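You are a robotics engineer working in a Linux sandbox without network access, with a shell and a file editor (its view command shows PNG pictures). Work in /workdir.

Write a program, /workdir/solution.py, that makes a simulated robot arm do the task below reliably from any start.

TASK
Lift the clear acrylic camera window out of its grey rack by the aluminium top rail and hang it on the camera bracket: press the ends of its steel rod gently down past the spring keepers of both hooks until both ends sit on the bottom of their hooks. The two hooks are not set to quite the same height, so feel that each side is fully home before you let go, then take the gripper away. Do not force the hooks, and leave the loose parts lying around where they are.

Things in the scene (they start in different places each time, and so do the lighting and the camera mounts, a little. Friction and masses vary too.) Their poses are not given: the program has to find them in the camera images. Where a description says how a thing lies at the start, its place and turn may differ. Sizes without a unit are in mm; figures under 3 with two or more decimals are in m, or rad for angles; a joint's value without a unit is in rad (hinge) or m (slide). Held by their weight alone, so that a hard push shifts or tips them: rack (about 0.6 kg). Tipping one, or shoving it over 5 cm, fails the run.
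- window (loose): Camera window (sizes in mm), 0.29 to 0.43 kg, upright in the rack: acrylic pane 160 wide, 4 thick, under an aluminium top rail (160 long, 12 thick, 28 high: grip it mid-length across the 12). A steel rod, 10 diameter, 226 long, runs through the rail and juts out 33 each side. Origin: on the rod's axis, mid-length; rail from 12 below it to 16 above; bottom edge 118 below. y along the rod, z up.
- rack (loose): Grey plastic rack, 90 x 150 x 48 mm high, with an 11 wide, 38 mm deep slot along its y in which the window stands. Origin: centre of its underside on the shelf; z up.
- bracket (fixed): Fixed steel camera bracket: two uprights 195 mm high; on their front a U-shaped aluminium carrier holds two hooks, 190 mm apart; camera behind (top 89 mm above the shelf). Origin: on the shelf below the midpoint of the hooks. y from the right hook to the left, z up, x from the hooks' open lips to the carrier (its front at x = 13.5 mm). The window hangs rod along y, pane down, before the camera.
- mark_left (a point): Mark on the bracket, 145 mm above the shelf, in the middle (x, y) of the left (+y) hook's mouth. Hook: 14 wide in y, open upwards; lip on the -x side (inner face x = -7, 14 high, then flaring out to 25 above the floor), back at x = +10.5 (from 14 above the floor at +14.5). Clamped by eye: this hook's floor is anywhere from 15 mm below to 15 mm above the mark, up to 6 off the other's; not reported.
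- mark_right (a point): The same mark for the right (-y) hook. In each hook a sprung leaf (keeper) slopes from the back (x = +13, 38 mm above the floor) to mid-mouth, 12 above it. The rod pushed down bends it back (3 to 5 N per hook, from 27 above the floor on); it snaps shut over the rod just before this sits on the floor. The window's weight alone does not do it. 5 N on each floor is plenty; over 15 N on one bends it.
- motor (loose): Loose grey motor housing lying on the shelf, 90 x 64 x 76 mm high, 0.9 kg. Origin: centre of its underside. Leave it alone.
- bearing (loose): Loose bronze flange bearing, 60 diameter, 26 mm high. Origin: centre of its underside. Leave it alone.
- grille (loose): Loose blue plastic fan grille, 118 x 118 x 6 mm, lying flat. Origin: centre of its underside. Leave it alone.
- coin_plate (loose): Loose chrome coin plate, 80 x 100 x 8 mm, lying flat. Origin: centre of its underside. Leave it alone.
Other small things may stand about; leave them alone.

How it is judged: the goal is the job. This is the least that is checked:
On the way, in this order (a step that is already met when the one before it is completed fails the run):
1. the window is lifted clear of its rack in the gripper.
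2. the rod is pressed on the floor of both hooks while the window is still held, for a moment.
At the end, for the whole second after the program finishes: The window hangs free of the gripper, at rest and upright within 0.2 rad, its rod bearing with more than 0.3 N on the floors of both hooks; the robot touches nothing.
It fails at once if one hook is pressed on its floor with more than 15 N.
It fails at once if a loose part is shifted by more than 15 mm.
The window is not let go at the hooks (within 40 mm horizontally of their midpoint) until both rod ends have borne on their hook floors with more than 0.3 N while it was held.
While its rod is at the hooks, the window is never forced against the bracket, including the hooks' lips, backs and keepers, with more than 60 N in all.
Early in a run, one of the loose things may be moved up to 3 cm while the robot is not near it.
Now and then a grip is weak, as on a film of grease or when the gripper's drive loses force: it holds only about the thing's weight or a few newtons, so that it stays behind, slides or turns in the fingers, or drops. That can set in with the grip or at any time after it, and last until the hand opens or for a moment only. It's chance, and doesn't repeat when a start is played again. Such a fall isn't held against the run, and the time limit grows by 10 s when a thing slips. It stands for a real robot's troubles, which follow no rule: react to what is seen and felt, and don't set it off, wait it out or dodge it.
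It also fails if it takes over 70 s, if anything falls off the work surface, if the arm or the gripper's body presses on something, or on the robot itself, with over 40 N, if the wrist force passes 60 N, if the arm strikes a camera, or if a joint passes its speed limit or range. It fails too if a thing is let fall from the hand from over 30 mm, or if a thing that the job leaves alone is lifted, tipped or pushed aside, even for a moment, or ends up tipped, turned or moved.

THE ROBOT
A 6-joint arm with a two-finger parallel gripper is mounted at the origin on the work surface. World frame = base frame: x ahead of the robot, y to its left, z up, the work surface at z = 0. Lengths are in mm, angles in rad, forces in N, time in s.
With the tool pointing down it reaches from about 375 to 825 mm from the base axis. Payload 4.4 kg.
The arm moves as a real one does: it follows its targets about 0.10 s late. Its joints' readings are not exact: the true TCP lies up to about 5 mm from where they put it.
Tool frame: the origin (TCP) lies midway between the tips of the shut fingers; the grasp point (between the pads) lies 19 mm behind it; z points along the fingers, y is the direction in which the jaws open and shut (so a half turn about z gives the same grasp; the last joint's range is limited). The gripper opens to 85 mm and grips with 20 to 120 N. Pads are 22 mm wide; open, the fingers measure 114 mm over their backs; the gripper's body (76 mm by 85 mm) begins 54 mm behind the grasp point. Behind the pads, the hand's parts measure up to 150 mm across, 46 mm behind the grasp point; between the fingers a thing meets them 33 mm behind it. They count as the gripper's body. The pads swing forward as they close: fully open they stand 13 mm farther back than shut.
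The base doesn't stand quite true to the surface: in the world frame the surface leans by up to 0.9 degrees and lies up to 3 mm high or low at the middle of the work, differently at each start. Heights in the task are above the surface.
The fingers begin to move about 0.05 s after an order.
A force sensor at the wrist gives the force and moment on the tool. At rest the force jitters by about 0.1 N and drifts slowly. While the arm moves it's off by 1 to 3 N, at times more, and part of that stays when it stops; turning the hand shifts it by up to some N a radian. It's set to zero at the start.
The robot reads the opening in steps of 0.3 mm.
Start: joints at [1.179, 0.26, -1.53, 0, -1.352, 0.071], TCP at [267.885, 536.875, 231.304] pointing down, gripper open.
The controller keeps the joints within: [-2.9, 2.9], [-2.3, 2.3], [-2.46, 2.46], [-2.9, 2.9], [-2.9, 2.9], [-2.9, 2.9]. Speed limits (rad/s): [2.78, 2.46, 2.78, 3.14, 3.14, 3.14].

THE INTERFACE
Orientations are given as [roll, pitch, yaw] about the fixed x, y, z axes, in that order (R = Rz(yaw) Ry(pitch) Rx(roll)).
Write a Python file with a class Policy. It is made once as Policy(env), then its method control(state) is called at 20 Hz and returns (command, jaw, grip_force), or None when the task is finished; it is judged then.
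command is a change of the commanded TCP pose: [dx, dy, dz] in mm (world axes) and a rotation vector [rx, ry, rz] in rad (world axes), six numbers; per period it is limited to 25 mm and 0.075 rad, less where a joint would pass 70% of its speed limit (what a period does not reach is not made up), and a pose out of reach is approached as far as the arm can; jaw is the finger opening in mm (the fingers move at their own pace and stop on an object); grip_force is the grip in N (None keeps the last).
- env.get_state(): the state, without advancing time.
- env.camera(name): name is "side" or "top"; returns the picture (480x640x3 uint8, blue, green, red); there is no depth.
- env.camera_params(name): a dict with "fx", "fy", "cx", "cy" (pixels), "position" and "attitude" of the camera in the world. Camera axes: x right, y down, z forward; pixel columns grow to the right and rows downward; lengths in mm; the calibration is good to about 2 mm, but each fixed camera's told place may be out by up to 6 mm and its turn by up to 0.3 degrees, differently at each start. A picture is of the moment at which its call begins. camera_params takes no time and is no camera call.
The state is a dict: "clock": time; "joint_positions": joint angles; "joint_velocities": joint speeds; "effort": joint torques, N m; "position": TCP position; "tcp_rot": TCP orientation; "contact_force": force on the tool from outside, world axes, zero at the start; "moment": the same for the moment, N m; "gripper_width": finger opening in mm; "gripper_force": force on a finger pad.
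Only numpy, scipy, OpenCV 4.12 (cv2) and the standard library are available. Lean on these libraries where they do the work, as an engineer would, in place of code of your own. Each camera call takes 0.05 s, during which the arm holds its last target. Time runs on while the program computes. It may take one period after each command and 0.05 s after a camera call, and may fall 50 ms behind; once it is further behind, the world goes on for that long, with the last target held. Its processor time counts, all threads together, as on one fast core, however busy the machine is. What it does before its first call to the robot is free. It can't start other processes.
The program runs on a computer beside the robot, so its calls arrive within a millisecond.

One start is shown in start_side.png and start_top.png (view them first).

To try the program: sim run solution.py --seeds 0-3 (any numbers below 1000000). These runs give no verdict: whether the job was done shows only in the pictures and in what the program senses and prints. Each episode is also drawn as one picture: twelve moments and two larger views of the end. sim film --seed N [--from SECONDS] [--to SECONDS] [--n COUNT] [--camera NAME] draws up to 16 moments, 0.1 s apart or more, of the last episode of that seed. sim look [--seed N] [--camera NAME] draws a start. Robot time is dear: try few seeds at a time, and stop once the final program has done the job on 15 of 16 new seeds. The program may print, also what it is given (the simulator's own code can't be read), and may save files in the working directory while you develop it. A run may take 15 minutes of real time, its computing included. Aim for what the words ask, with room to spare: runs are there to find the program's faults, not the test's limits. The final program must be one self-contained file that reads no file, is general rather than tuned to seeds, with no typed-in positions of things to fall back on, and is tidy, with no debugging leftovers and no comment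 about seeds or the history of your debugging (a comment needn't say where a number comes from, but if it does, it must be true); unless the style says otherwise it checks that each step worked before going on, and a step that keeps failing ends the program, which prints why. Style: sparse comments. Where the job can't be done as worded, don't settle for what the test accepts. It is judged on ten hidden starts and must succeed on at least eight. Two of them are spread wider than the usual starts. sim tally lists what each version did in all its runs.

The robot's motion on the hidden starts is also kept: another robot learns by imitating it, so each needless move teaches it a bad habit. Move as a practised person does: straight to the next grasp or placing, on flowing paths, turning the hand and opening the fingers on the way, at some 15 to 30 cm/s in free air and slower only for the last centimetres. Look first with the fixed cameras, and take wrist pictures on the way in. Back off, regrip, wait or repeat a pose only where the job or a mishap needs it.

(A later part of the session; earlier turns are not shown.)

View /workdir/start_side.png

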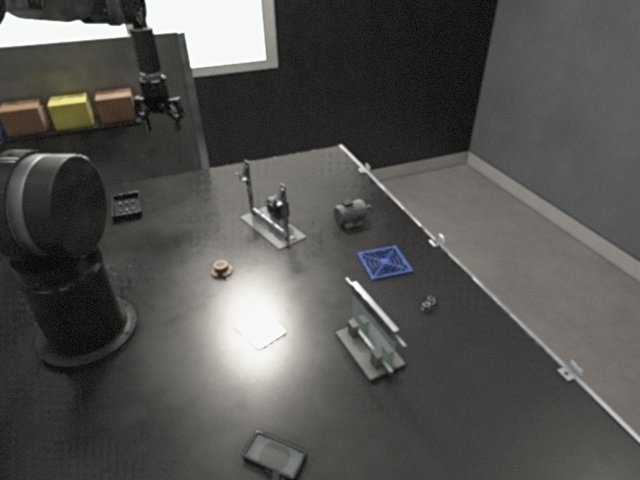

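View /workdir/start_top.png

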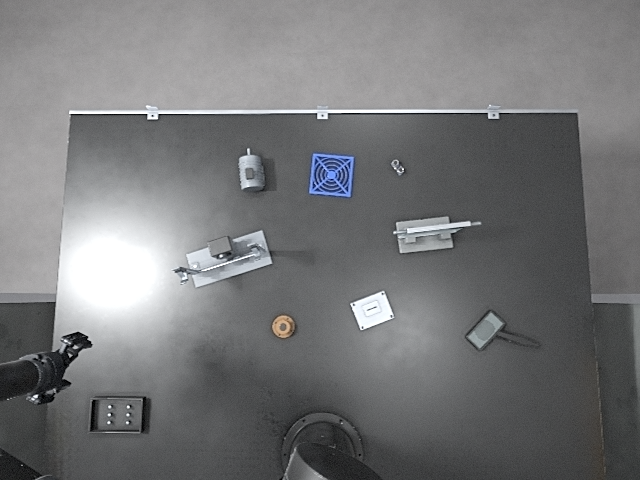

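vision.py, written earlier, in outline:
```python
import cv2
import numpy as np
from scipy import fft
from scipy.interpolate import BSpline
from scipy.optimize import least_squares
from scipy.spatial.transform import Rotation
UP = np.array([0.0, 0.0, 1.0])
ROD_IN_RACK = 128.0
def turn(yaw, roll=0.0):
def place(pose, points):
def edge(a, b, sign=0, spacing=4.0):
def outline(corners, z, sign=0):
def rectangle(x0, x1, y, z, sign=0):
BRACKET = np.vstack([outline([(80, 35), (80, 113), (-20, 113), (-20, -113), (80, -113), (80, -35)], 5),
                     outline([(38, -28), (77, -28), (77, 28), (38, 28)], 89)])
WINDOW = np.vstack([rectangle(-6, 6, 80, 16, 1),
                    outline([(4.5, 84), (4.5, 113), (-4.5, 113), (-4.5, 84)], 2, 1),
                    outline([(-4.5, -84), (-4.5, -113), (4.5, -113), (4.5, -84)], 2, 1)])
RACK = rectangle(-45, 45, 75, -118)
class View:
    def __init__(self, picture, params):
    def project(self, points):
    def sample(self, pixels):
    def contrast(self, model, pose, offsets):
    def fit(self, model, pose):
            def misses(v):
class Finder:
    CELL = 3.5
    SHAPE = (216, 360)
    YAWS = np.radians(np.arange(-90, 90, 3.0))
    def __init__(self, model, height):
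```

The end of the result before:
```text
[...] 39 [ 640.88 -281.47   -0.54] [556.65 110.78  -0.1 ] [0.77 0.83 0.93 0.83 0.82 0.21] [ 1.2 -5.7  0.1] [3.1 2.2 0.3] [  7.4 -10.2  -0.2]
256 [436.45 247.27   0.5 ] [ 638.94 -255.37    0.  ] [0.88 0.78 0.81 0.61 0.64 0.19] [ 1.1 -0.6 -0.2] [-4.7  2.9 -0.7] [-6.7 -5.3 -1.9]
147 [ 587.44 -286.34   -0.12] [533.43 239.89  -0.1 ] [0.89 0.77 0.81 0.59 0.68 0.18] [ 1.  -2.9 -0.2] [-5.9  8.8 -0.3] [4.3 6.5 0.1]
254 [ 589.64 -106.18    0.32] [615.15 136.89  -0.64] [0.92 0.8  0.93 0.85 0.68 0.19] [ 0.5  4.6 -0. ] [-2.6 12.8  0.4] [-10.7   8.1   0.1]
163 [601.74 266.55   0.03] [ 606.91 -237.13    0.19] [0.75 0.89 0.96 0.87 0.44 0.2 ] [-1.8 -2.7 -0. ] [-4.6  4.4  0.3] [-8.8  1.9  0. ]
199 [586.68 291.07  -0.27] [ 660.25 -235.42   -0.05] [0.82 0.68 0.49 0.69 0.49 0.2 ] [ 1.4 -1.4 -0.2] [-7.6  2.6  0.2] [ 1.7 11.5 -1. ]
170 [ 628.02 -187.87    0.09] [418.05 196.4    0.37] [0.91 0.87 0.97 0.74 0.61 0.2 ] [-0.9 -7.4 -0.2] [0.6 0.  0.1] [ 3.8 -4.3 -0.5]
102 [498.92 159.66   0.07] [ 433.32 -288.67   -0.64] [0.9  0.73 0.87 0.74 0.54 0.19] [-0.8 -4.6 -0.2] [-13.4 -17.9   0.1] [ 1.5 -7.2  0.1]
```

```bash
cd /workdir; cat > ctl0.py <<'E'

import pickle
DT=.05
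HAND=Rotation.from_euler('xyz',[np.pi,0,np.pi/2]); DEPTH=22.
class Policy:
    def __init__(s,env):
        s.fb=Finder(BRACKET,0);s.fw=Finder(np.vstack([WINDOW,RACK]),128)
        s.env=env;s.st=env.get_state();s.p=s.st['position'].copy();s.R=Rotation.from_euler('xyz',s.st['tcp_rot']);s.jaw=50;s.g=s.run();s.log=[];s.pics=[];s.ph=''
        s.pose=np.r_[s.p+DEPTH*UP,s.st['tcp_rot'][2]-np.pi/2,0]
    def control(s,st):
        s.st=st;s.log.append((st,s.pose.copy(),s.ph))
        r=next(s.g,None)
        if r is None: pickle.dump((s.log,s.pics,s.b,s.w),open('/workdir/data/e%.3f.pkl'%s.env.camera_params('top')['position'][0],'wb'))
        return r
    def snap(s):
        d={'st':s.env.get_state()}
        for n in('top','side'): d[n]=[s.env.camera(n)];d[n+'_p']=s.env.camera_params(n)
        s.pics.append(d);return d
    def go(s,q,T):
        q0=s.pose.copy();n=int(T*20)
        for i in range(1,n+1):
            u=i/n;u=u*u*(3-2*u);yield s.cmd(q0+(q-q0)*u)
        for i in range(4): yield s.cmd(q)
    def cmd(s,q):
        p=place(q,[0,0,-DEPTH]);R=turn(*q[3:])*HAND;s.pose=np.array(q)
        c=np.r_[p-s.p,(R*s.R.inv()).as_rotvec()];s.p=p;s.R=R;return c,s.jaw,70
    def run(s):
        d=s.snap();T=View(d['top'][0],d['top_p'])
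        s.b=b=T.fit(BRACKET,s.fb.find(T))[0];s.w=w=T.fit(WINDOW,s.fw.find(T))[0]
        at=lambda o,*v:np.r_[place(o,v),o[3],0]
        yield from s.go(at(w,0,0,110),2.5)
        yield from s.go(at(w,0,0,0),.8)
        s.jaw=0
        for i in range(9): yield s.cmd(s.pose)
        s.snap()
        yield from s.go(at(w,0,0,90),.8);s.snap()
        yield from s.go(at(b,-60,0,215),2);s.snap()
        yield from s.go(at(b,-2,0,205),.7);s.snap()
        s.ph='press';Rb=turn(b[3]).inv();F0=s.st['contact_force'];M0=s.st['moment'];n=0
        for i in range(300):
            F=Rb.apply(s.st['contact_force']-F0);M=Rb.apply(s.st['moment']-M0)
            f=F[2]/2+np.array([1,-1])*M[0]/.19
            v=np.clip((f-7.5)*1.5,-10,10)
            vx=np.sign(F[0])*max(abs(F[0])-4,0)*.7
            yield s.cmd(s.pose+DT*np.r_[Rb.inv().apply([vx,0,v.mean()]),0,(v[0]-v[1])/190])
            n=n+1 if f.min()>6.8 else 0
            if n>15:break
        s.snap();s.ph='';s.jaw=45
        for i in range(9): yield s.cmd(s.pose)
        yield from s.go(s.pose+[0,0,80,0,0],.7);s.snap()
E
cat vision.py ctl0.py > exp.py; sim run exp.py --seeds 0,1,3; python3 -c "import matplotlib; print('mpl')"
cat > pl.py <<'E'
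import pickle,sys
from vision import *
np.set_printoptions(precision=2,suppress=True,linewidth=190,floatmode='fixed',sign=' ')
for t in sys.argv[1:]:
    log,pics,b,w=pickle.load(open(f'data/e{t}.pkl','rb'));L=[l for l in log if l[2]];Rb=turn(b[3]).inv();print(t)
    for st,q,_ in L[::3]:
        F=Rb.apply(st['contact_force']-L[0][0]['contact_force']);M=Rb.apply(st['moment']-L[0][0]['moment'])
        print('%.2f'%st['clock'],Rb.apply(q[:3]-b[:3])[::2],(Rb.apply(st['position']-b[:3])+22*UP)[::2],'%.1f'%(q[4]*190),F,M,F[2]/2+np.array([1,-1])*M[0]/.19)
E
python3 pl.py 409.221 423.595 416.121
```

```text
seed 0: ran (18.13 s, 0.28 s of it while the program computed)
  peaks (forces smoothed over 0.04 s; joint_speed as a share of its limit): {'wrist_N': 22.04, 'joint_speed': 0.41}
seed 1: ran (23.57 s, 0.23 s of it while the program computed)
  peaks (forces smoothed over 0.04 s; joint_speed as a share of its limit): {'wrist_N': 39.12, 'joint_speed': 0.25}
seed 3: stopped at 6.97 s: the force at the wrist passed 60 N (6.97 s, 0.23 s of it while the program computed)
  peaks (forces smoothed over 0.04 s; joint_speed as a share of its limit): {'wrist_N': 65.28, 'joint_speed': 0.29}
seed 0 drawn, picture: /workdir/pics/film_56_0.png
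seed 1 drawn, picture: /workdir/pics/film_56_1.png
seed 3 drawn, picture: /workdir/pics/film_56_3.png
3 run
409.221
9.08 [ -2.00 204.50] [   0.28  207.59] 0.0 [ 0.00  0.00  0.00] [ 0.00  0.00  0.00] [ 0.00  0.00]
9.23 [ -2.00 203.00] [ -0.22 208.19] 0.0 [ 0.49  0.47 -0.64] [ 0.01  0.01 -0.01] [-0.27 -0.37]
9.38 [ -2.00 201.50] [ -2.63 205.66] 0.0 [ 0.74  0.36 -0.58] [ 0.02  0.01  0.01] [-0.19 -0.38]
9.53 [ -2.00 200.00] [ -2.51 204.57] 0.0 [ 1.13  0.27 -0.62] [ 0.01 -0.02  0.00] [-0.23 -0.39]
9.68 [ -2.00 198.50] [ -1.66 203.23] 0.0 [ 0.80 -0.07 -0.02] [-0.01 -0.02 -0.00] [-0.05  0.03]
9.83 [ -2.00 197.00] [ -1.93 199.61] 0.0 [ 0.88  0.50 -0.12] [ 0.01 -0.02  0.02] [-0.01 -0.11]
9.98 [ -2.00 195.50] [ -2.21 196.56] 0.0 [ 0.23  0.33 -0.52] [-0.01  0.00  0.01] [-0.30 -0.22]
10.13 [ -2.00 194.00] [ -2.04 195.25] 0.0 [ 0.98  0.64 -0.48] [ 0.01 -0.00 -0.01] [-0.18 -0.30]
10.28 [ -2.00 192.50] [ -1.83 194.25] 0.0 [ 0.70  0.09 -0.32] [-0.01 -0.01 -0.01] [-0.21 -0.10]
10.43 [ -2.00 191.00] [ -1.86 192.66] 0.0 [ 0.85  0.45 -0.32] [ 0.02  0.00  0.00] [-0.04 -0.28]
10.58 [ -2.00 189.50] [ -1.93 190.88] 0.0 [ 0.63  0.36 -0.10] [ 0.01  0.00 -0.00] [ 0.01 -0.11]
10.73 [ -2.00 188.00] [ -1.93 189.34] 0.0 [ 0.76  0.19 -0.13] [ 0.03 -0.00 -0.01] [ 0.08 -0.21]
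10.88 [ -2.00 186.50] [ -1.89 187.94] 0.0 [ 0.57  0.46  0.10] [ 0.01 -0.01  0.02] [ 0.10  0.00]
11.03 [ -2.00 185.00] [ -1.87 186.48] 0.0 [ 0.77  0.19 -0.41] [ 0.01 -0.01 -0.01] [-0.17 -0.24]
11.18 [ -2.00 183.50] [ -1.90 184.94] 0.0 [ 0.38  0.43 -0.78] [ 0.02  0.02 -0.00] [-0.29 -0.49]
11.33 [ -2.00 182.00] [ -1.89 183.42] 0.0 [ 0.17  0.26 -0.60] [ 0.01  0.00  0.01] [-0.25 -0.35]
11.48 [ -2.00 180.50] [ -1.90 181.94] 0.0 [ 0.58  0.42 -0.81] [-0.00 -0.00 -0.01] [-0.41 -0.40]
11.63 [ -2.00 179.00] [ -1.89 180.44] 0.0 [ 0.50  0.28  0.15] [ 0.02 -0.00  0.02] [ 0.16 -0.02]
11.78 [ -2.00 177.50] [ -1.90 179.00] 0.0 [-0.41  0.07  0.85] [ 0.11  0.23  0.12] [ 1.02 -0.17]
11.93 [ -2.00 176.09] [ -1.94 177.56] 0.2 [-1.11  0.15  1.59] [ 0.19  0.42  0.24] [ 1.77 -0.19]
12.08 [ -2.00 174.73] [ -1.84 176.25] 0.5 [-2.71  1.00  2.11] [ 0.23  0.63  0.19] [ 2.25 -0.14]
12.23 [ -2.02 173.43] [ -1.86 175.00] 0.8 [-5.04  1.33  3.53] [ 0.16  0.99  0.06] [ 2.63  0.91]
12.38 [ -2.14 172.21] [ -1.77 173.83] 1.2 [-5.76  1.40  3.71] [ 0.14  1.08  0.06] [ 2.61  1.10]
12.53 [ -2.29 171.00] [ -1.91 172.65] 1.4 [-5.27  0.76  3.86] [-0.03  1.05  0.04] [ 1.79  2.07]
12.68 [ -2.41 169.80] [ -2.03 171.51] 1.4 [-5.50  0.28  3.57] [-0.00  1.07  0.05] [ 1.77  1.80]
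12.83 [ -2.55 168.58] [ -2.14 170.28] 1.4 [-5.37  0.47  3.77] [ 0.00  1.06  0.02] [ 1.89  1.88]
12.98 [ -2.69 167.36] [ -2.31 169.01] 1.4 [-5.32 -0.00  3.64] [-0.02  1.04  0.03] [ 1.74  1.90]
13.13 [ -2.79 166.14] [ -2.42 167.80] 1.4 [-5.37  0.29  3.61] [ 0.01  1.07  0.01] [ 1.84  1.77]
13.28 [ -2.92 164.89] [ -2.53 166.57] 1.4 [-5.57 -0.01  2.96] [-0.03  1.05  0.03] [ 1.31  1.66]
13.43 [ -3.07 163.61] [ -2.67 165.27] 1.4 [-5.91  0.64  3.13] [-0.01  1.08  0.04] [ 1.53  1.60]
13.58 [ -3.25 162.28] [ -2.91 163.90] 1.3 [-5.55  0.33  1.96] [-0.11  1.09  0.05] [ 0.41  1.55]
13.73 [ -3.40 160.88] [ -3.23 162.38] 1.1 [-5.60  0.37  0.27] [-0.22  1.12  0.08] [-1.03  1.30]
13.88 [ -3.54 159.42] [ -3.34 160.67] 1.0 [-3.17  0.32 -1.00] [-0.18  0.63 -0.21] [-1.44  0.44]
14.03 [ -3.54 157.92] [ -3.05 159.45] 1.0 [-2.98  0.80 -0.91] [ 0.10  0.60 -0.32] [ 0.05 -0.96]
14.18 [ -3.54 156.42] [ -2.92 158.00] 1.0 [-0.12  0.49 -0.97] [ 0.08  0.12 -0.06] [-0.08 -0.89]
14.33 [ -3.54 155.04] [ -2.60 156.95] 1.2 [-0.24 -0.97  6.39] [ 0.38  0.14  0.09] [ 5.18  1.22]
14.48 [ -3.54 154.53] [ -2.47 156.35] 2.0 [-0.14 -4.93 20.94] [-0.09  0.13  0.05] [ 10.01  10.94]
14.63 [ -3.54 155.53] [ -2.40 156.31] 1.5 [ 0.61 -5.50 25.06] [-0.23 -0.02 -0.03] [ 11.34  13.72]
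14.78 [ -3.54 156.72] [ -2.41 156.31] 1.0 [ 0.60 -5.37 25.06] [-0.22 -0.05 -0.04] [ 11.39  13.67]
14.93 [ -3.54 157.90] [ -2.40 156.31] 0.5 [ 0.65 -5.44 24.99] [-0.22 -0.03  0.11] [ 11.34  13.65]
15.08 [ -3.54 159.08] [ -2.39 156.31] -0.1 [ 0.30 -5.16 25.13] [-0.21  0.00  0.24] [ 11.46  13.67]
15.23 [ -3.54 159.99] [ -2.37 156.36] 0.3 [-0.01 -3.03 18.63] [ 0.29  0.09  0.14] [ 10.83   7.81]
423.595
9.03 [ -2.00 204.50] [   0.66  207.50] 0.0 [ 0.00  0.00  0.00] [ 0.00  0.00  0.00] [ 0.00  0.00]
9.18 [ -2.00 203.00] [   0.65  208.47] 0.0 [ 0.48  0.34  0.46] [-0.00 -0.02  0.01] [ 0.21  0.25]
9.32 [ -2.00 201.50] [ -1.79 206.04] 0.0 [-0.16  0.75  0.25] [ 0.02 -0.00 -0.01] [ 0.22  0.03]
9.47 [ -2.00 200.00] [ -2.81 204.60] 0.0 [-0.14  0.38  0.04] [-0.01  0.02 -0.01] [-0.02  0.06]
9.62 [ -2.00 198.50] [ -1.75 202.75] 0.0 [ 0.12  0.35  0.89] [ 0.00 -0.00  0.01] [ 0.44  0.44]
9.78 [ -2.00 197.00] [ -2.02 199.12] 0.0 [-0.40  0.31  0.64] [ 0.02 -0.01  0.01] [ 0.41  0.23]
9.93 [ -2.00 195.50] [ -2.18 196.55] 0.0 [-0.23  0.55 -0.02] [ 0.01 -0.01  0.01] [ 0.03 -0.05]
10.07 [ -2.00 194.00] [ -1.94 195.42] 0.0 [ 0.35  0.40  0.31] [ 0.01 -0.02 -0.00] [ 0.23  0.08]
10.22 [ -2.00 192.50] [ -1.78 194.26] 0.0 [ 0.39  0.32  0.30] [-0.00 -0.02  0.00] [ 0.14  0.16]
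10.38 [ -2.00 191.00] [ -1.82 192.59] 0.0 [ 0.36  0.40  0.40] [ 0.02 -0.01 -0.01] [ 0.32  0.09]
10.53 [ -2.00 189.50] [ -1.87 190.87] 0.0 [ 0.19  0.52  0.36] [ 0.01  0.01 -0.01] [ 0.21  0.15]
10.68 [ -2.00 188.00] [ -1.86 189.38] 0.0 [ 0.05  0.37  0.22] [ 0.01  0.01  0.01] [ 0.17  0.05]
10.82 [ -2.00 186.50] [ -1.82 187.97] 0.0 [ 0.15  0.87  0.43] [-0.01 -0.01  0.01] [ 0.18  0.25]
10.97 [ -2.00 185.00] [ -1.83 186.47] 0.0 [ 0.38  0.57  0.52] [-0.00 -0.02  0.01] [ 0.25  0.28]
11.12 [ -2.00 183.50] [ -1.84 184.94] 0.0 [ 0.29  0.64 -0.05] [-0.02 -0.01  0.00] [-0.13  0.08]
11.28 [ -2.00 182.00] [ -1.85 183.42] 0.0 [ 0.10  0.50  0.22] [-0.00 -0.02 -0.00] [ 0.11  0.11]
11.43 [ -2.00 180.50] [ -1.84 181.94] 0.0 [ 0.31  0.41  0.09] [-0.02 -0.00 -0.00] [-0.04  0.13]
11.57 [ -2.00 179.00] [ -1.84 180.47] 0.0 [ 0.21  0.74  0.12] [ 0.04 -0.02 -0.01] [ 0.25 -0.12]
11.72 [ -2.00 177.50] [ -1.89 179.01] 0.0 [ 0.03  0.16  0.19] [ 0.00 -0.00 -0.01] [ 0.11  0.09]
11.88 [ -2.00 176.00] [ -1.89 177.51] 0.0 [-0.09  0.28  0.37] [ 0.00 -0.00 -0.00] [ 0.21  0.17]
12.03 [ -2.00 174.50] [ -1.90 176.01] 0.0 [ 0.53  0.18  0.29] [ 0.00 -0.00  0.00] [ 0.16  0.13]
12.18 [ -2.00 173.00] [ -1.89 174.51] 0.0 [ 0.09  0.55  0.25] [-0.01 -0.02  0.00] [ 0.05  0.20]
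12.32 [ -2.00 171.50] [ -1.88 173.02] 0.0 [ 0.31  0.28  0.37] [ 0.02 -0.04 -0.01] [ 0.29  0.08]
12.47 [ -2.00 170.00] [ -1.88 171.52] 0.0 [-0.08  0.55  0.58] [ 0.02  0.00 -0.01] [ 0.41  0.17]
12.62 [ -2.00 168.50] [ -1.88 170.02] 0.0 [ 0.06  0.77  0.60] [ 0.01 -0.01  0.01] [ 0.33  0.27]
12.78 [ -2.00 167.00] [ -1.88 168.52] 0.0 [-0.22  0.52  0.61] [-0.00 -0.00  0.02] [ 0.28  0.33]
12.93 [ -2.00 165.50] [ -1.88 167.02] 0.0 [ 0.46  0.57  0.52] [ 0.00 -0.02 -0.00] [ 0.27  0.25]
13.07 [ -2.00 164.00] [ -1.88 165.52] 0.0 [ 0.10  0.75  0.41] [ 0.00 -0.00  0.01] [ 0.22  0.19]
13.22 [ -2.00 162.50] [ -1.88 164.02] 0.0 [ 0.26  0.48  0.47] [-0.00 -0.01  0.00] [ 0.23  0.24]
13.38 [ -2.00 161.07] [ -1.40 162.77] -0.1 [ 3.92  0.86  4.59] [-0.06 -0.65  0.07] [ 1.97  2.62]
13.53 [ -1.86 160.06] [ -0.78 161.97] -0.3 [ 7.41  0.94  8.54] [-0.07 -1.27  0.12] [ 3.91  4.63]
13.68 [ -1.49 159.29] [ -0.23 161.30] -0.9 [ 7.28 -1.01  7.67] [-0.36 -1.27  0.10] [ 1.94  5.72]
13.82 [ -1.07 158.48] [   0.55  160.31] -1.9 [ 8.77  0.16  9.15] [-0.22 -1.48  0.13] [ 3.43  5.72]
13.97 [ -0.57 157.86] [   1.03  159.71] -2.3 [ 8.47 -0.20  9.77] [-0.12 -1.50 -0.02] [ 4.23  5.54]
14.12 [ -0.05 157.33] [   1.52  159.07] -2.5 [ 10.41   0.70  12.52] [ 0.07 -1.83 -0.06] [ 6.63  5.90]
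14.28 [   0.85  157.46] [   1.96  158.32] -2.5 [ 16.70   1.05  24.06] [ 0.03 -2.98 -0.07] [ 12.21  11.85]
14.43 [   2.54  158.78] [   2.17  157.79] -2.4 [25.86 -1.25 31.87] [-0.17 -4.65 -0.02] [ 15.05  16.82]
14.57 [   3.80  159.41] [   2.92  157.00] -2.4 [  6.75   1.01  11.71] [ 0.08 -1.22 -0.10] [ 6.25  5.46]
14.72 [   4.28  158.98] [   3.35  155.60] -2.2 [ 10.42   0.83  10.10] [ 0.13 -1.85 -0.14] [ 5.74  4.36]
14.88 [   4.81  158.27] [   3.54  154.92] -2.0 [ 5.64  0.78  6.75] [ 0.08 -0.98 -0.16] [ 3.80  2.95]
15.03 [   5.06  157.30] [   3.56  154.00] -1.9 [ 9.06  0.10  5.96] [ 0.05 -1.59 -0.18] [ 3.25  2.71]
15.18 [   5.66  156.27] [   3.55  153.19] -1.8 [ 8.31  0.35  4.95] [ 0.06 -1.48 -0.17] [ 2.79  2.16]
15.32 [   6.09  155.07] [   3.48  151.99] -1.7 [ 9.39  0.41  3.60] [ 0.04 -1.64 -0.20] [ 2.01  1.59]
15.47 [   6.80  153.79] [   3.42  150.76] -1.6 [ 10.64   0.26   2.76] [ 0.10 -1.87 -0.19] [ 1.91  0.85]
15.62 [   7.40  152.35] [   3.37  149.26] -1.6 [10.03  0.63 -0.48] [ 0.24 -1.84 -0.14] [ 1.02 -1.49]
15.78 [   8.17  150.86] [   3.33  147.80] -1.6 [ 9.91  0.80  1.52] [ 0.05 -1.77 -0.18] [ 1.04  0.48]
15.93 [   8.56  149.37] [   3.35  146.14] -1.5 [ 4.14  0.80  0.91] [ 0.03 -0.77 -0.21] [ 0.64  0.27]
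16.07 [   8.58  148.41] [   4.17  145.68] -1.8 [-0.39  0.12  1.72] [-0.14  0.02 -0.02] [ 0.11  1.62]
16.23 [   8.58  146.94] [   6.55  146.32] -1.8 [-0.23  0.67  0.29] [ 0.01 -0.02  0.01] [ 0.22  0.08]
16.38 [   8.58  145.44] [   7.96  146.23] -1.8 [ 0.06  0.33  0.46] [ 0.01 -0.00  0.01] [ 0.28  0.18]
16.52 [   8.58  143.96] [   8.52  145.33] -1.9 [-3.29  2.34 22.86] [ 0.15  0.58 -0.05] [ 12.19  10.67]
16.68 [   8.58  144.37] [   8.81  145.41] -1.8 [-1.47  1.09  8.86] [-0.08  0.21 -0.03] [ 4.02  4.84]
16.82 [   8.58  143.69] [   9.28  145.42] -2.0 [-1.31  1.21  8.14] [-0.07  0.19 -0.02] [ 3.71  4.42]
16.98 [   8.58  142.94] [   9.89  145.33] -2.1 [-3.10  2.02 19.75] [ 0.14  0.51 -0.02] [ 10.59   9.16]
17.12 [   8.58  144.10] [   9.90  145.24] -2.0 [-4.10  3.06 31.21] [ 0.29  0.67 -0.01] [ 17.10  14.10]
17.27 [   8.58  145.60] [   9.89  145.24] -2.0 [-4.15  3.05 31.27] [ 0.27  0.69 -0.03] [ 17.08  14.19]
17.43 [   8.57  146.72] [  10.14  145.38] -2.0 [-1.67  1.06 10.80] [ 0.01  0.26 -0.01] [ 5.45  5.35]
17.57 [   8.57  146.21] [  10.15  145.39] -2.0 [-1.51  1.05 10.27] [-0.01  0.25 -0.01] [ 5.08  5.20]
17.73 [   8.57  145.68] [  10.16  145.39] -2.1 [-1.49  1.13 10.31] [-0.01  0.26 -0.02] [ 5.11  5.19]
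17.88 [   8.57  145.14] [  10.16  145.39] -2.2 [-1.50  0.99 10.26] [-0.01  0.26 -0.04] [ 5.08  5.18]
18.02 [   8.57  144.61] [  10.16  145.39] -2.3 [-1.41  1.09 10.30] [-0.00  0.24 -0.02] [ 5.13  5.17]
18.18 [   8.57  143.84] [  10.11  145.45] -2.1 [ 0.28  1.30  5.43] [ 0.17 -0.05 -0.01] [ 3.61  1.82]
18.32 [   8.57  142.75] [  10.11  145.42] -1.7 [ 0.23  1.63  8.75] [ 0.22 -0.04 -0.01] [ 5.54  3.20]
18.48 [   8.57  143.29] [  10.09  145.21] -1.3 [-0.75  3.92 35.62] [ 0.56  0.09 -0.02] [ 20.77  14.86]
18.62 [   8.57  144.79] [  10.09  145.21] -1.3 [-0.76  3.94 35.52] [ 0.56  0.08 -0.08] [ 20.73  14.79]
18.77 [   8.57  146.29] [  10.09  145.22] -1.3 [-0.76  3.95 35.54] [ 0.57  0.10 -0.09] [ 20.74  14.79]
18.93 [   8.57  147.54] [  10.26  145.31] -0.9 [-2.12  1.93 18.71] [ 0.26  0.36 -0.06] [ 10.72   7.99]
19.07 [   8.57  147.47] [  10.16  145.45] -0.5 [ 0.69 -0.14  4.39] [-0.03 -0.15 -0.00] [ 2.02  2.37]
19.23 [   8.57  146.21] [   9.33  145.49] -0.8 [ 0.26  0.01  3.45] [-0.31 -0.00  0.01] [ 0.07  3.38]
19.38 [   8.57  145.00] [   9.35  145.49] -1.3 [ 0.21  0.02  3.22] [-0.32 -0.00 -0.00] [-0.08  3.30]
19.52 [   8.57  143.73] [   9.26  145.48] -1.8 [ 0.52  0.36  3.27] [-0.19 -0.07  0.04] [ 0.64  2.63]
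19.68 [   8.57  142.46] [   9.25  145.49] -2.3 [ 0.25  0.31  3.43] [-0.25 -0.08  0.07] [ 0.41  3.02]
19.82 [   8.57  141.09] [  10.92  145.70] -2.5 [ 0.58  0.03  0.69] [ 0.01 -0.00 -0.03] [ 0.39  0.29]
19.98 [   8.57  140.81] [  10.97  145.17] -2.1 [-1.18  8.12 42.10] [ 1.43  0.16 -0.03] [ 28.58  13.51]
20.12 [   8.57  142.24] [  10.97  145.18] -1.9 [-1.20  8.16 42.14] [ 1.44  0.17 -0.02] [ 28.63  13.51]
20.27 [   8.57  143.68] [  10.96  145.16] -1.8 [-1.14  8.24 42.17] [ 1.43  0.15 -0.03] [ 28.62  13.55]
20.43 [   8.57  145.12] [  10.97  145.18] -1.7 [-1.05  8.17 42.07] [ 1.44  0.17 -0.03] [ 28.62  13.46]
20.57 [   8.57  146.56] [  10.93  145.17] -1.5 [  3.13   6.99  39.81] [ 1.27 -0.63 -0.06] [ 26.57  13.24]
20.73 [   8.72  148.00] [  10.56  145.19] -1.4 [ 7.58 -0.21 38.24] [ 0.03 -1.45 -0.01] [ 19.26  18.98]
Traceback (most recent call last):
  File "<string>", line 1, in <module>
    import matplotlib; print('mpl')
    ^^^^^^^^^^^^^^^^^
ModuleNotFoundError: No module named 'matplotlib'
Traceback (most recent call last):
  File "/workdir/pl.py", line 5, in <module>
    log,pics,b,w=pickle.load(open(f'data/e{t}.pkl','rb'));L=[l for l in log if l[2]];Rb=turn(b[3]).inv();print(t)
                             ~~~~^^^^^^^^^^^^^^^^^^^^^^^
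FileNotFoundError: [Errno 2] No such file or directory: 'data/e416.121.pkl'
```

View /workdir/pics/film_56_3.png

View /workdir/pics/film_56_1.png

```bash
cd /workdir; cat > pj.py <<'E'
import pickle,sys
from vision import *
np.set_printoptions(precision=2,suppress=True,linewidth=220,floatmode='fixed',sign=' ')
for t,a,z in (('409.221',14.1,15.4),('423.595',16.3,18.6)):
    log,pics,b,w=pickle.load(open(f'data/e{t}.pkl','rb'));L=[l for l in log if a<l[0]['clock']<z];print(t,L[0][0]['joint_positions'])
    for st,q,_ in L:
        print('%.2f cmd %.2f act %.2f Fz %.1f'%(st['clock'],q[2],st['position'][2]+22,st['contact_force'][2]),1000*(st['joint_positions']-L[0][0]['joint_positions']),st['effort'].round(1))
E
python3 pj.py
```

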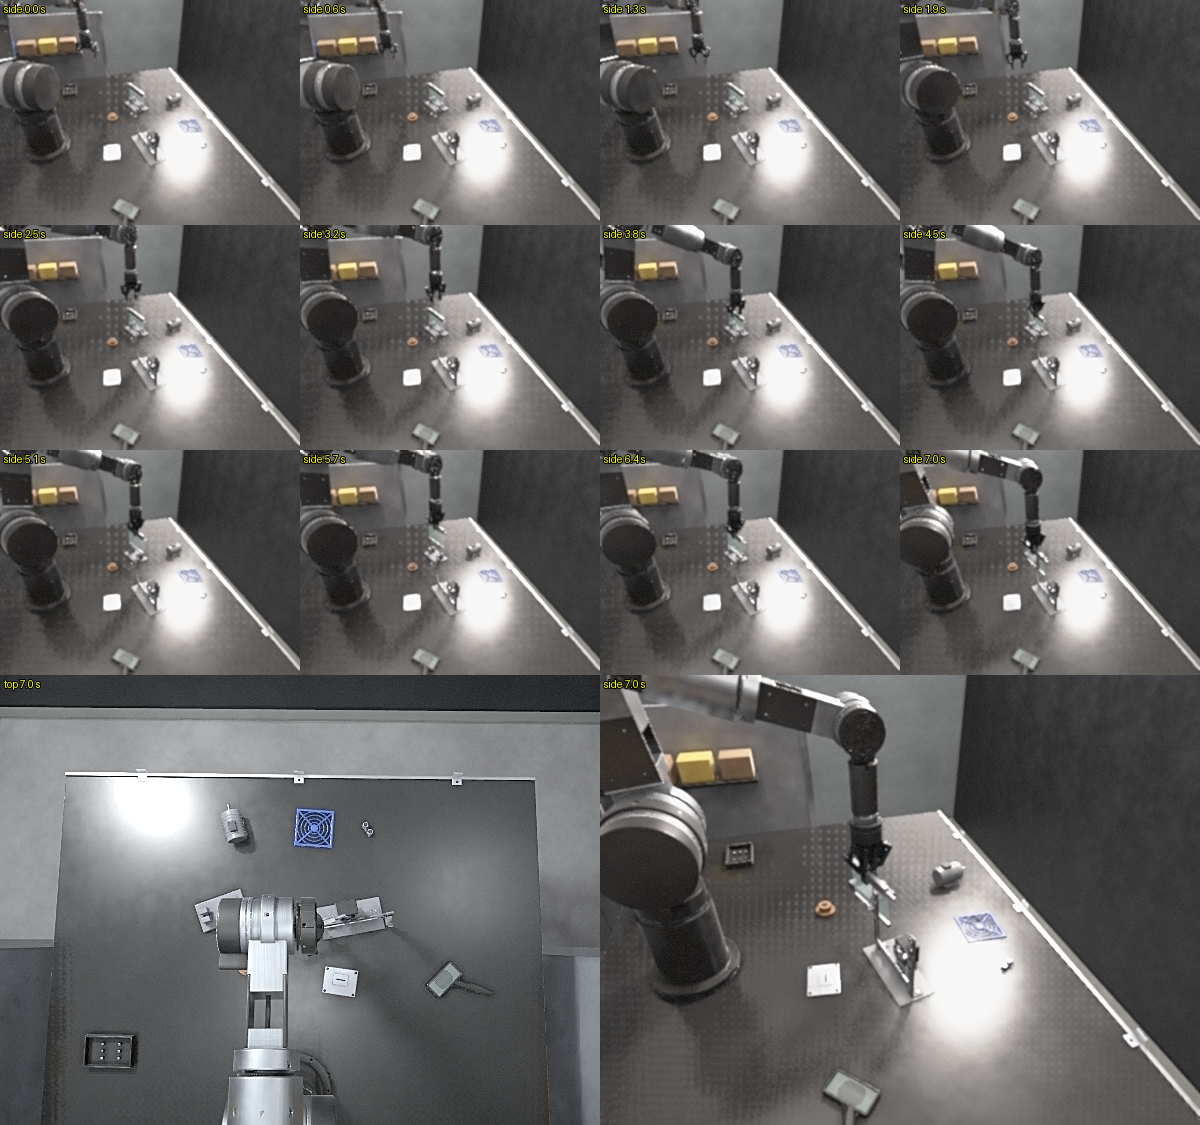

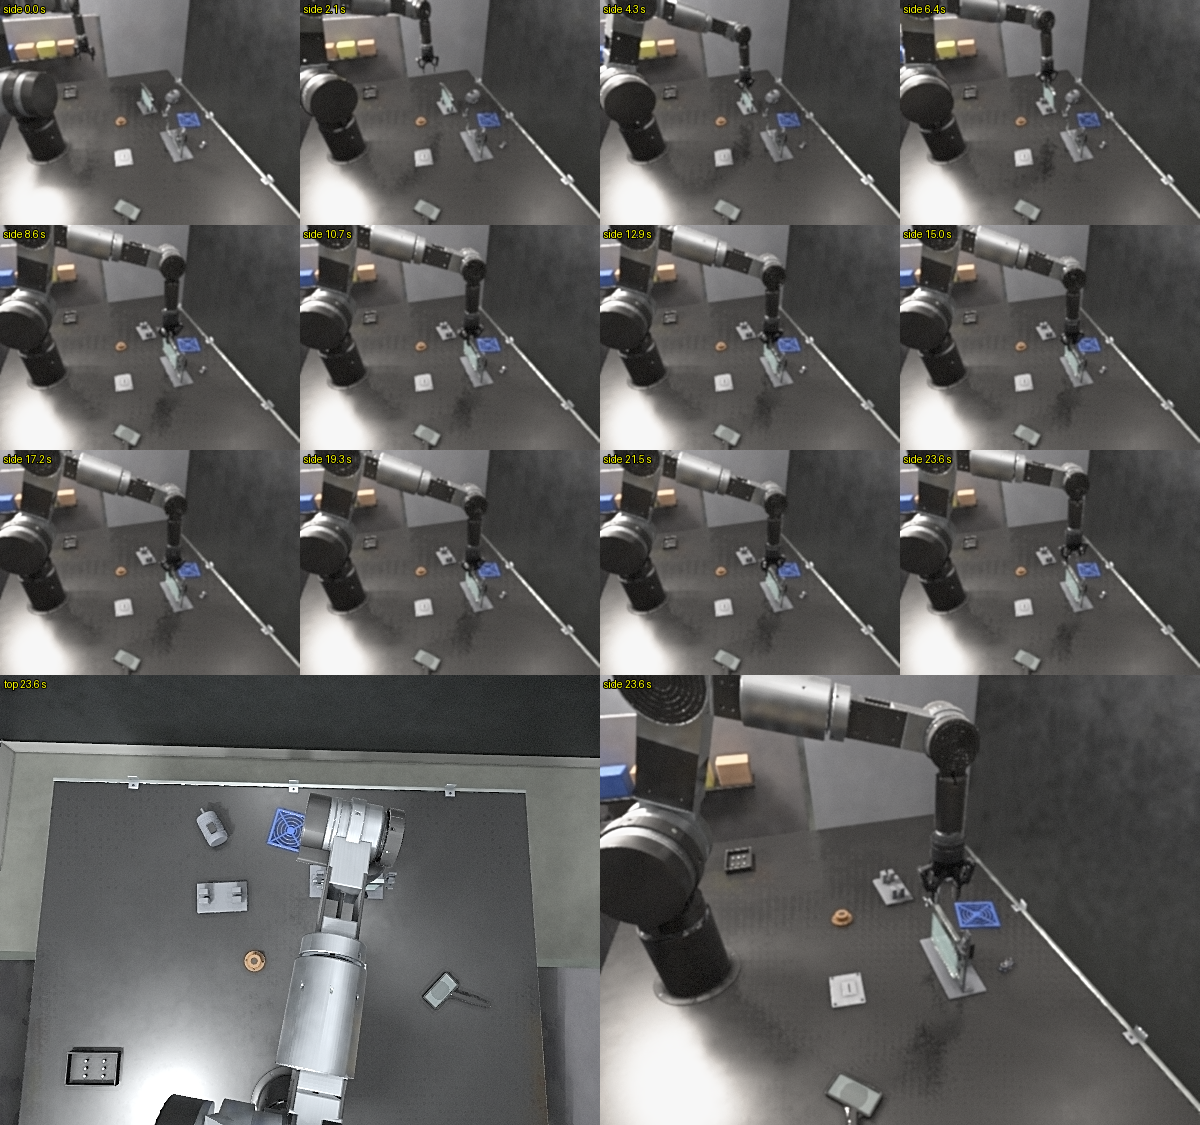

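```text
409.221 [ 0.28  0.53 -1.37  0.00 -1.24 -1.39]
14.13 cmd 156.92 act 158.50 Fz -6.6 [ 0.00  0.00  0.00  0.00  0.00  0.00] [ -1.40 -41.60  11.90   3.90   7.50   0.40]
14.18 cmd 156.42 act 158.00 Fz -4.8 [-0.02  0.43 -0.37  0.44  1.33 -0.11] [  0.80 -42.00  11.60   4.50   6.70   0.40]
14.23 cmd 155.92 act 157.56 Fz -2.7 [ 0.00  0.88 -0.65  0.43  2.47 -0.16] [  3.00 -41.60  10.40   5.00   6.40   0.50]
14.28 cmd 155.43 act 157.24 Fz 0.1 [-0.00  1.23 -0.82  0.42  3.10 -0.16] [  5.00 -40.40   8.80   5.60   6.70   0.60]
14.33 cmd 155.04 act 156.95 Fz 2.6 [-0.01  1.56 -0.97  0.43  3.73 -0.18] [  5.80 -39.10   7.20   6.50   6.80   0.60]
14.38 cmd 154.73 act 156.64 Fz 4.6 [-0.02  1.78 -1.17  1.44  4.51 -0.15] [  3.60 -38.20   6.00   5.50   6.60   0.50]
14.43 cmd 154.51 act 156.39 Fz 11.3 [-0.03  1.90 -1.34  3.06  5.26 -0.14] [ -0.70 -37.30   5.20   5.70   6.60   0.10]
14.48 cmd 154.53 act 156.35 Fz 17.2 [-0.05  1.85 -1.37  3.93  5.65 -0.16] [ -5.40 -36.90   3.60   6.90   7.00  -0.50]
14.53 cmd 154.77 act 156.32 Fz 20.5 [-0.05  1.86 -1.34  4.72  5.96 -0.17] [ -6.40 -38.30   3.80   7.20   6.70  -0.80]
14.58 cmd 155.14 act 156.31 Fz 21.2 [-0.05  1.85 -1.32  5.08  6.04 -0.71] [ -3.50 -40.20   4.90   7.20   6.60  -0.70]
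14.63 cmd 155.53 act 156.31 Fz 21.3 [-0.05  1.84 -1.32  5.09  6.03 -0.74] [  1.00 -42.10   6.50   6.10   5.70  -0.50]
14.68 cmd 155.92 act 156.31 Fz 21.2 [-0.06  1.86 -1.32  5.08  6.04 -0.74] [  4.80 -44.20   8.30   4.60   4.80  -0.20]
14.73 cmd 156.32 act 156.31 Fz 21.3 [-0.06  1.85 -1.32  5.07  6.02 -0.74] [  7.40 -46.40   9.90   3.20   3.80   0.10]
14.78 cmd 156.72 act 156.31 Fz 21.3 [-0.06  1.84 -1.34  5.09  6.03 -0.74] [ 10.00 -48.50  11.60   1.70   2.70   0.40]
14.83 cmd 157.11 act 156.31 Fz 21.3 [-0.05  1.84 -1.34  5.08  6.04 -0.75] [ 12.70 -50.50  13.30   0.30   1.70   0.70]
14.88 cmd 157.51 act 156.32 Fz 21.1 [-0.05  1.84 -1.33  5.07  6.06 -0.23] [ 15.30 -52.60  15.00  -1.10   0.60   0.70]
14.93 cmd 157.90 act 156.31 Fz 21.2 [-0.06  1.84 -1.33  5.08  6.03  0.37] [ 17.90 -54.60  16.70  -2.50  -0.40   0.90]
14.98 cmd 158.29 act 156.30 Fz 21.1 [-0.04  1.85 -1.34  5.08  6.03  1.05] [ 20.80 -56.60  18.40  -3.90  -1.60   0.90]
15.03 cmd 158.68 act 156.31 Fz 21.3 [-0.03  1.84 -1.33  5.09  6.04  1.66] [ 23.50 -58.50  20.10  -5.30  -2.70   0.90]
15.08 cmd 159.08 act 156.31 Fz 21.4 [-0.04  1.84 -1.32  5.08  6.04  2.35] [ 26.30 -60.40  21.80  -6.90  -3.70   1.00]
15.13 cmd 159.48 act 156.33 Fz 19.4 [ 0.14  1.85 -1.34  4.54  6.02  3.08] [ 24.10 -62.50  23.60  -6.90  -4.80   0.90]
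15.18 cmd 159.79 act 156.35 Fz 16.1 [ 0.64  1.87 -1.38  3.57  6.00  3.86] [ 19.70 -65.10  25.10  -6.00  -5.80   0.80]
15.23 cmd 159.99 act 156.36 Fz 14.9 [ 0.87  1.89 -1.38  3.28  6.03  3.97] [ 17.00 -68.70  26.10  -4.90  -6.50   0.70]
15.28 cmd 160.15 act 156.37 Fz 14.9 [ 0.84  1.89 -1.37  3.29  6.04  3.97] [ 13.40 -70.80  26.60  -3.40  -6.90   0.40]
423.595 [-0.18  0.45 -1.51 -0.01 -1.18 -1.74]
16.32 cmd 145.94 act 146.41 Fz -3.4 [ 0.00  0.00  0.00  0.00  0.00  0.00] [ 10.10 -30.90  61.60  -2.40   6.60  -0.70]
16.38 cmd 145.44 act 146.23 Fz -3.3 [ 0.01  0.47  0.24  0.00  0.89 -0.02] [  9.50 -31.30  61.50  -2.80   6.60  -0.70]
16.43 cmd 144.94 act 145.92 Fz -3.4 [ 0.02  1.00  0.32  0.01  1.79 -0.01] [  8.90 -32.10  61.60  -3.30   6.60  -0.90]
16.48 cmd 144.44 act 145.54 Fz -2.5 [ 0.00  1.61  0.34  0.00  2.66  0.01] [  8.30 -33.10  60.80  -3.60   6.70  -0.90]
16.52 cmd 143.96 act 145.33 Fz 19.1 [ 0.02  2.02  0.44 -0.04  3.09 -0.63] [  8.20 -30.80  59.40  -3.90   7.60  -0.60]
16.57 cmd 144.25 act 145.31 Fz 18.5 [ 0.01  2.25  0.69 -0.06  3.12 -0.62] [  7.90 -26.50  55.00  -4.00   8.60  -0.70]
16.62 cmd 144.52 act 145.40 Fz 7.4 [ 0.01  2.32  0.98 -0.03  3.16 -0.64] [  6.20 -28.30  56.10  -3.50   8.40  -0.70]
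16.68 cmd 144.37 act 145.41 Fz 5.1 [ 0.01  2.34  1.05 -0.02  3.17 -0.63] [  5.70 -29.80  57.90  -3.20   8.00  -0.90]
16.73 cmd 144.14 act 145.42 Fz 5.2 [ 0.01  2.35  1.07 -0.03  3.16 -0.63] [  7.20 -28.80  56.70  -3.30   8.10  -0.80]
16.77 cmd 143.92 act 145.43 Fz 5.2 [ 0.01  2.33  1.06 -0.04  3.17 -0.63] [  8.80 -27.40  55.10  -3.90   8.70  -0.70]
16.82 cmd 143.69 act 145.42 Fz 4.4 [ 0.01  2.34  1.06 -0.02  4.45 -0.64] [ 10.00 -25.70  53.40  -4.50   6.70  -0.70]
16.88 cmd 143.43 act 145.41 Fz 4.2 [ 0.01  2.34  1.05 -0.02  5.34 -0.61] [ 10.80 -23.10  50.80  -5.60   6.80  -0.50]
16.93 cmd 143.16 act 145.41 Fz 5.2 [ 0.02  2.36  1.07 -0.03  5.82 -0.65] [ 11.70 -21.80  47.80  -6.70   7.00  -0.30]
16.98 cmd 142.94 act 145.33 Fz 16.0 [ 0.01  2.54  1.13 -0.06  6.16 -0.63] [ 12.30 -23.30  45.90  -7.40   7.50  -0.10]
17.02 cmd 143.11 act 145.24 Fz 26.3 [ 0.02  2.71  1.18 -0.07  6.20 -0.62] [ 12.00 -22.60  45.50  -7.60   8.10  -0.10]
17.07 cmd 143.60 act 145.24 Fz 27.3 [ 0.02  2.74  1.20 -0.08  6.19 -0.63] [ 10.40 -23.30  47.10  -7.20   7.90  -0.20]
17.12 cmd 144.10 act 145.24 Fz 27.5 [ 0.02  2.74  1.20 -0.08  6.20 -0.62] [ 10.00 -27.80  49.10  -7.00   6.90  -0.20]
17.18 cmd 144.60 act 145.24 Fz 27.3 [ 0.02  2.73  1.20 -0.08  6.20 -0.64] [ 10.10 -32.50  51.00  -6.90   5.80  -0.20]
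17.23 cmd 145.10 act 145.24 Fz 27.4 [ 0.01  2.73  1.20 -0.08  6.20 -0.63] [ 10.20 -36.80  52.80  -6.80   4.60  -0.20]
17.27 cmd 145.60 act 145.24 Fz 27.5 [ 0.01  2.73  1.20 -0.07  6.19 -0.63] [ 10.30 -41.00  54.70  -6.90   3.30  -0.20]
17.32 cmd 146.10 act 145.24 Fz 27.0 [ 0.01  2.73  1.21 -0.08  6.20 -0.65] [ 10.20 -45.00  55.90  -6.80   2.20  -0.30]
17.38 cmd 146.60 act 145.31 Fz 14.6 [ 0.01  2.80  1.44 -0.06  6.21 -0.62] [ 10.20 -49.10  54.70  -6.70   0.80  -0.30]
17.43 cmd 146.72 act 145.38 Fz 7.1 [ 0.01  2.85  1.65 -0.04  6.25 -0.65] [  9.80 -51.80  56.40  -6.60  -0.20  -0.20]
17.48 cmd 146.56 act 145.39 Fz 6.6 [ 0.02  2.85  1.68 -0.03  6.24 -0.64] [  9.00 -51.00  57.60  -6.50  -0.90  -0.40]
17.52 cmd 146.39 act 145.39 Fz 6.6 [ 0.02  2.84  1.67 -0.03  6.26 -0.64] [  9.50 -49.20  56.90  -6.40  -0.80  -0.40]
17.57 cmd 146.21 act 145.39 Fz 6.5 [ 0.01  2.84  1.66 -0.03  6.26 -0.64] [ 10.20 -47.60  55.90  -6.50  -0.50  -0.40]
17.62 cmd 146.03 act 145.38 Fz 6.6 [ 0.02  2.86  1.66 -0.03  6.25 -0.62] [ 10.90 -46.40  54.80  -6.90   0.10  -0.30]
17.68 cmd 145.85 act 145.38 Fz 6.5 [ 0.01  2.86  1.66 -0.04  6.24 -0.64] [ 11.40 -45.00  53.90  -7.00   0.50  -0.20]
17.73 cmd 145.68 act 145.39 Fz 6.6 [ 0.01  2.86  1.68 -0.02  6.26 -0.64] [ 11.90 -43.90  52.80  -7.40   1.10  -0.20]
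17.77 cmd 145.50 act 145.38 Fz 6.6 [ 0.01  2.85  1.67 -0.03  6.26 -0.64] [ 12.60 -42.90  51.80  -7.60   1.70  -0.10]
17.82 cmd 145.32 act 145.39 Fz 6.5 [ 0.01  2.85  1.69 -0.04  6.25 -0.65] [ 13.10 -41.60  50.90  -7.90   2.20  -0.10]
17.88 cmd 145.14 act 145.39 Fz 6.5 [ 0.02  2.85  1.68 -0.03  6.25 -0.63] [ 13.40 -40.40  49.90  -8.10   2.60  -0.00]
17.93 cmd 144.96 act 145.38 Fz 6.6 [ 0.02  2.86  1.66 -0.04  6.26 -0.65] [ 13.80 -39.10  49.00  -8.40   3.10   0.10]
17.98 cmd 144.79 act 145.40 Fz 6.6 [-0.01  2.83  1.69 -0.03  6.24 -0.62] [ 14.20 -37.90  48.20  -8.60   3.60   0.10]
18.02 cmd 144.61 act 145.39 Fz 6.5 [ 0.02  2.85  1.68 -0.04  6.26 -0.64] [ 14.80 -36.70  47.10  -8.80   4.10   0.20]
18.07 cmd 144.43 act 145.41 Fz 4.3 [ 0.01  2.86  1.66 -0.62  6.28 -0.64] [ 15.20 -35.60  46.20  -7.70   4.60   0.30]
18.12 cmd 144.17 act 145.44 Fz 2.5 [ 0.01  2.86  1.66 -1.13  6.28 -0.64] [ 15.30 -34.70  44.00  -7.90   4.90   0.40]
18.18 cmd 143.84 act 145.45 Fz 1.7 [ 0.02  2.88  1.66 -1.41  6.29 -0.65] [ 13.50 -32.00  42.30  -7.60   4.90   0.40]
18.23 cmd 143.48 act 145.45 Fz 1.6 [ 0.02  2.88  1.65 -1.43  6.28 -0.63] [ 11.90 -28.60  40.40  -7.40   5.00   0.40]
18.27 cmd 143.12 act 145.44 Fz 1.6 [ 0.01  2.89  1.65 -1.42  6.28 -0.65] [ 10.10 -24.30  38.30  -6.90   5.30   0.20]
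18.32 cmd 142.75 act 145.42 Fz 5.0 [ 0.02  2.95  1.69 -1.42  6.28 -0.64] [  7.90 -22.90  36.20  -6.00   5.90   0.00]
18.38 cmd 142.52 act 145.31 Fz 18.5 [ 0.03  3.18  1.77 -1.47  6.27 -0.65] [  5.30 -22.40  35.40  -5.00   6.30  -0.20]
18.43 cmd 142.79 act 145.23 Fz 30.5 [ 0.04  3.37  1.85 -1.47  6.25 -0.64] [  1.80 -20.30  37.10  -3.60   6.30  -0.60]
18.48 cmd 143.29 act 145.21 Fz 31.9 [ 0.03  3.41  1.86 -1.48  6.26 -0.64] [ -1.60 -20.70  40.40  -1.90   5.60  -0.90]
18.52 cmd 143.79 act 145.21 Fz 31.9 [ 0.03  3.40  1.87 -1.48  6.27 -1.40] [ -0.90 -25.80  42.30  -1.20   4.50  -0.80]
18.57 cmd 144.29 act 145.22 Fz 31.8 [ 0.03  3.41  1.88 -1.49  6.26 -1.45] [ -0.40 -30.60  44.20  -1.00   3.30  -0.90]
```

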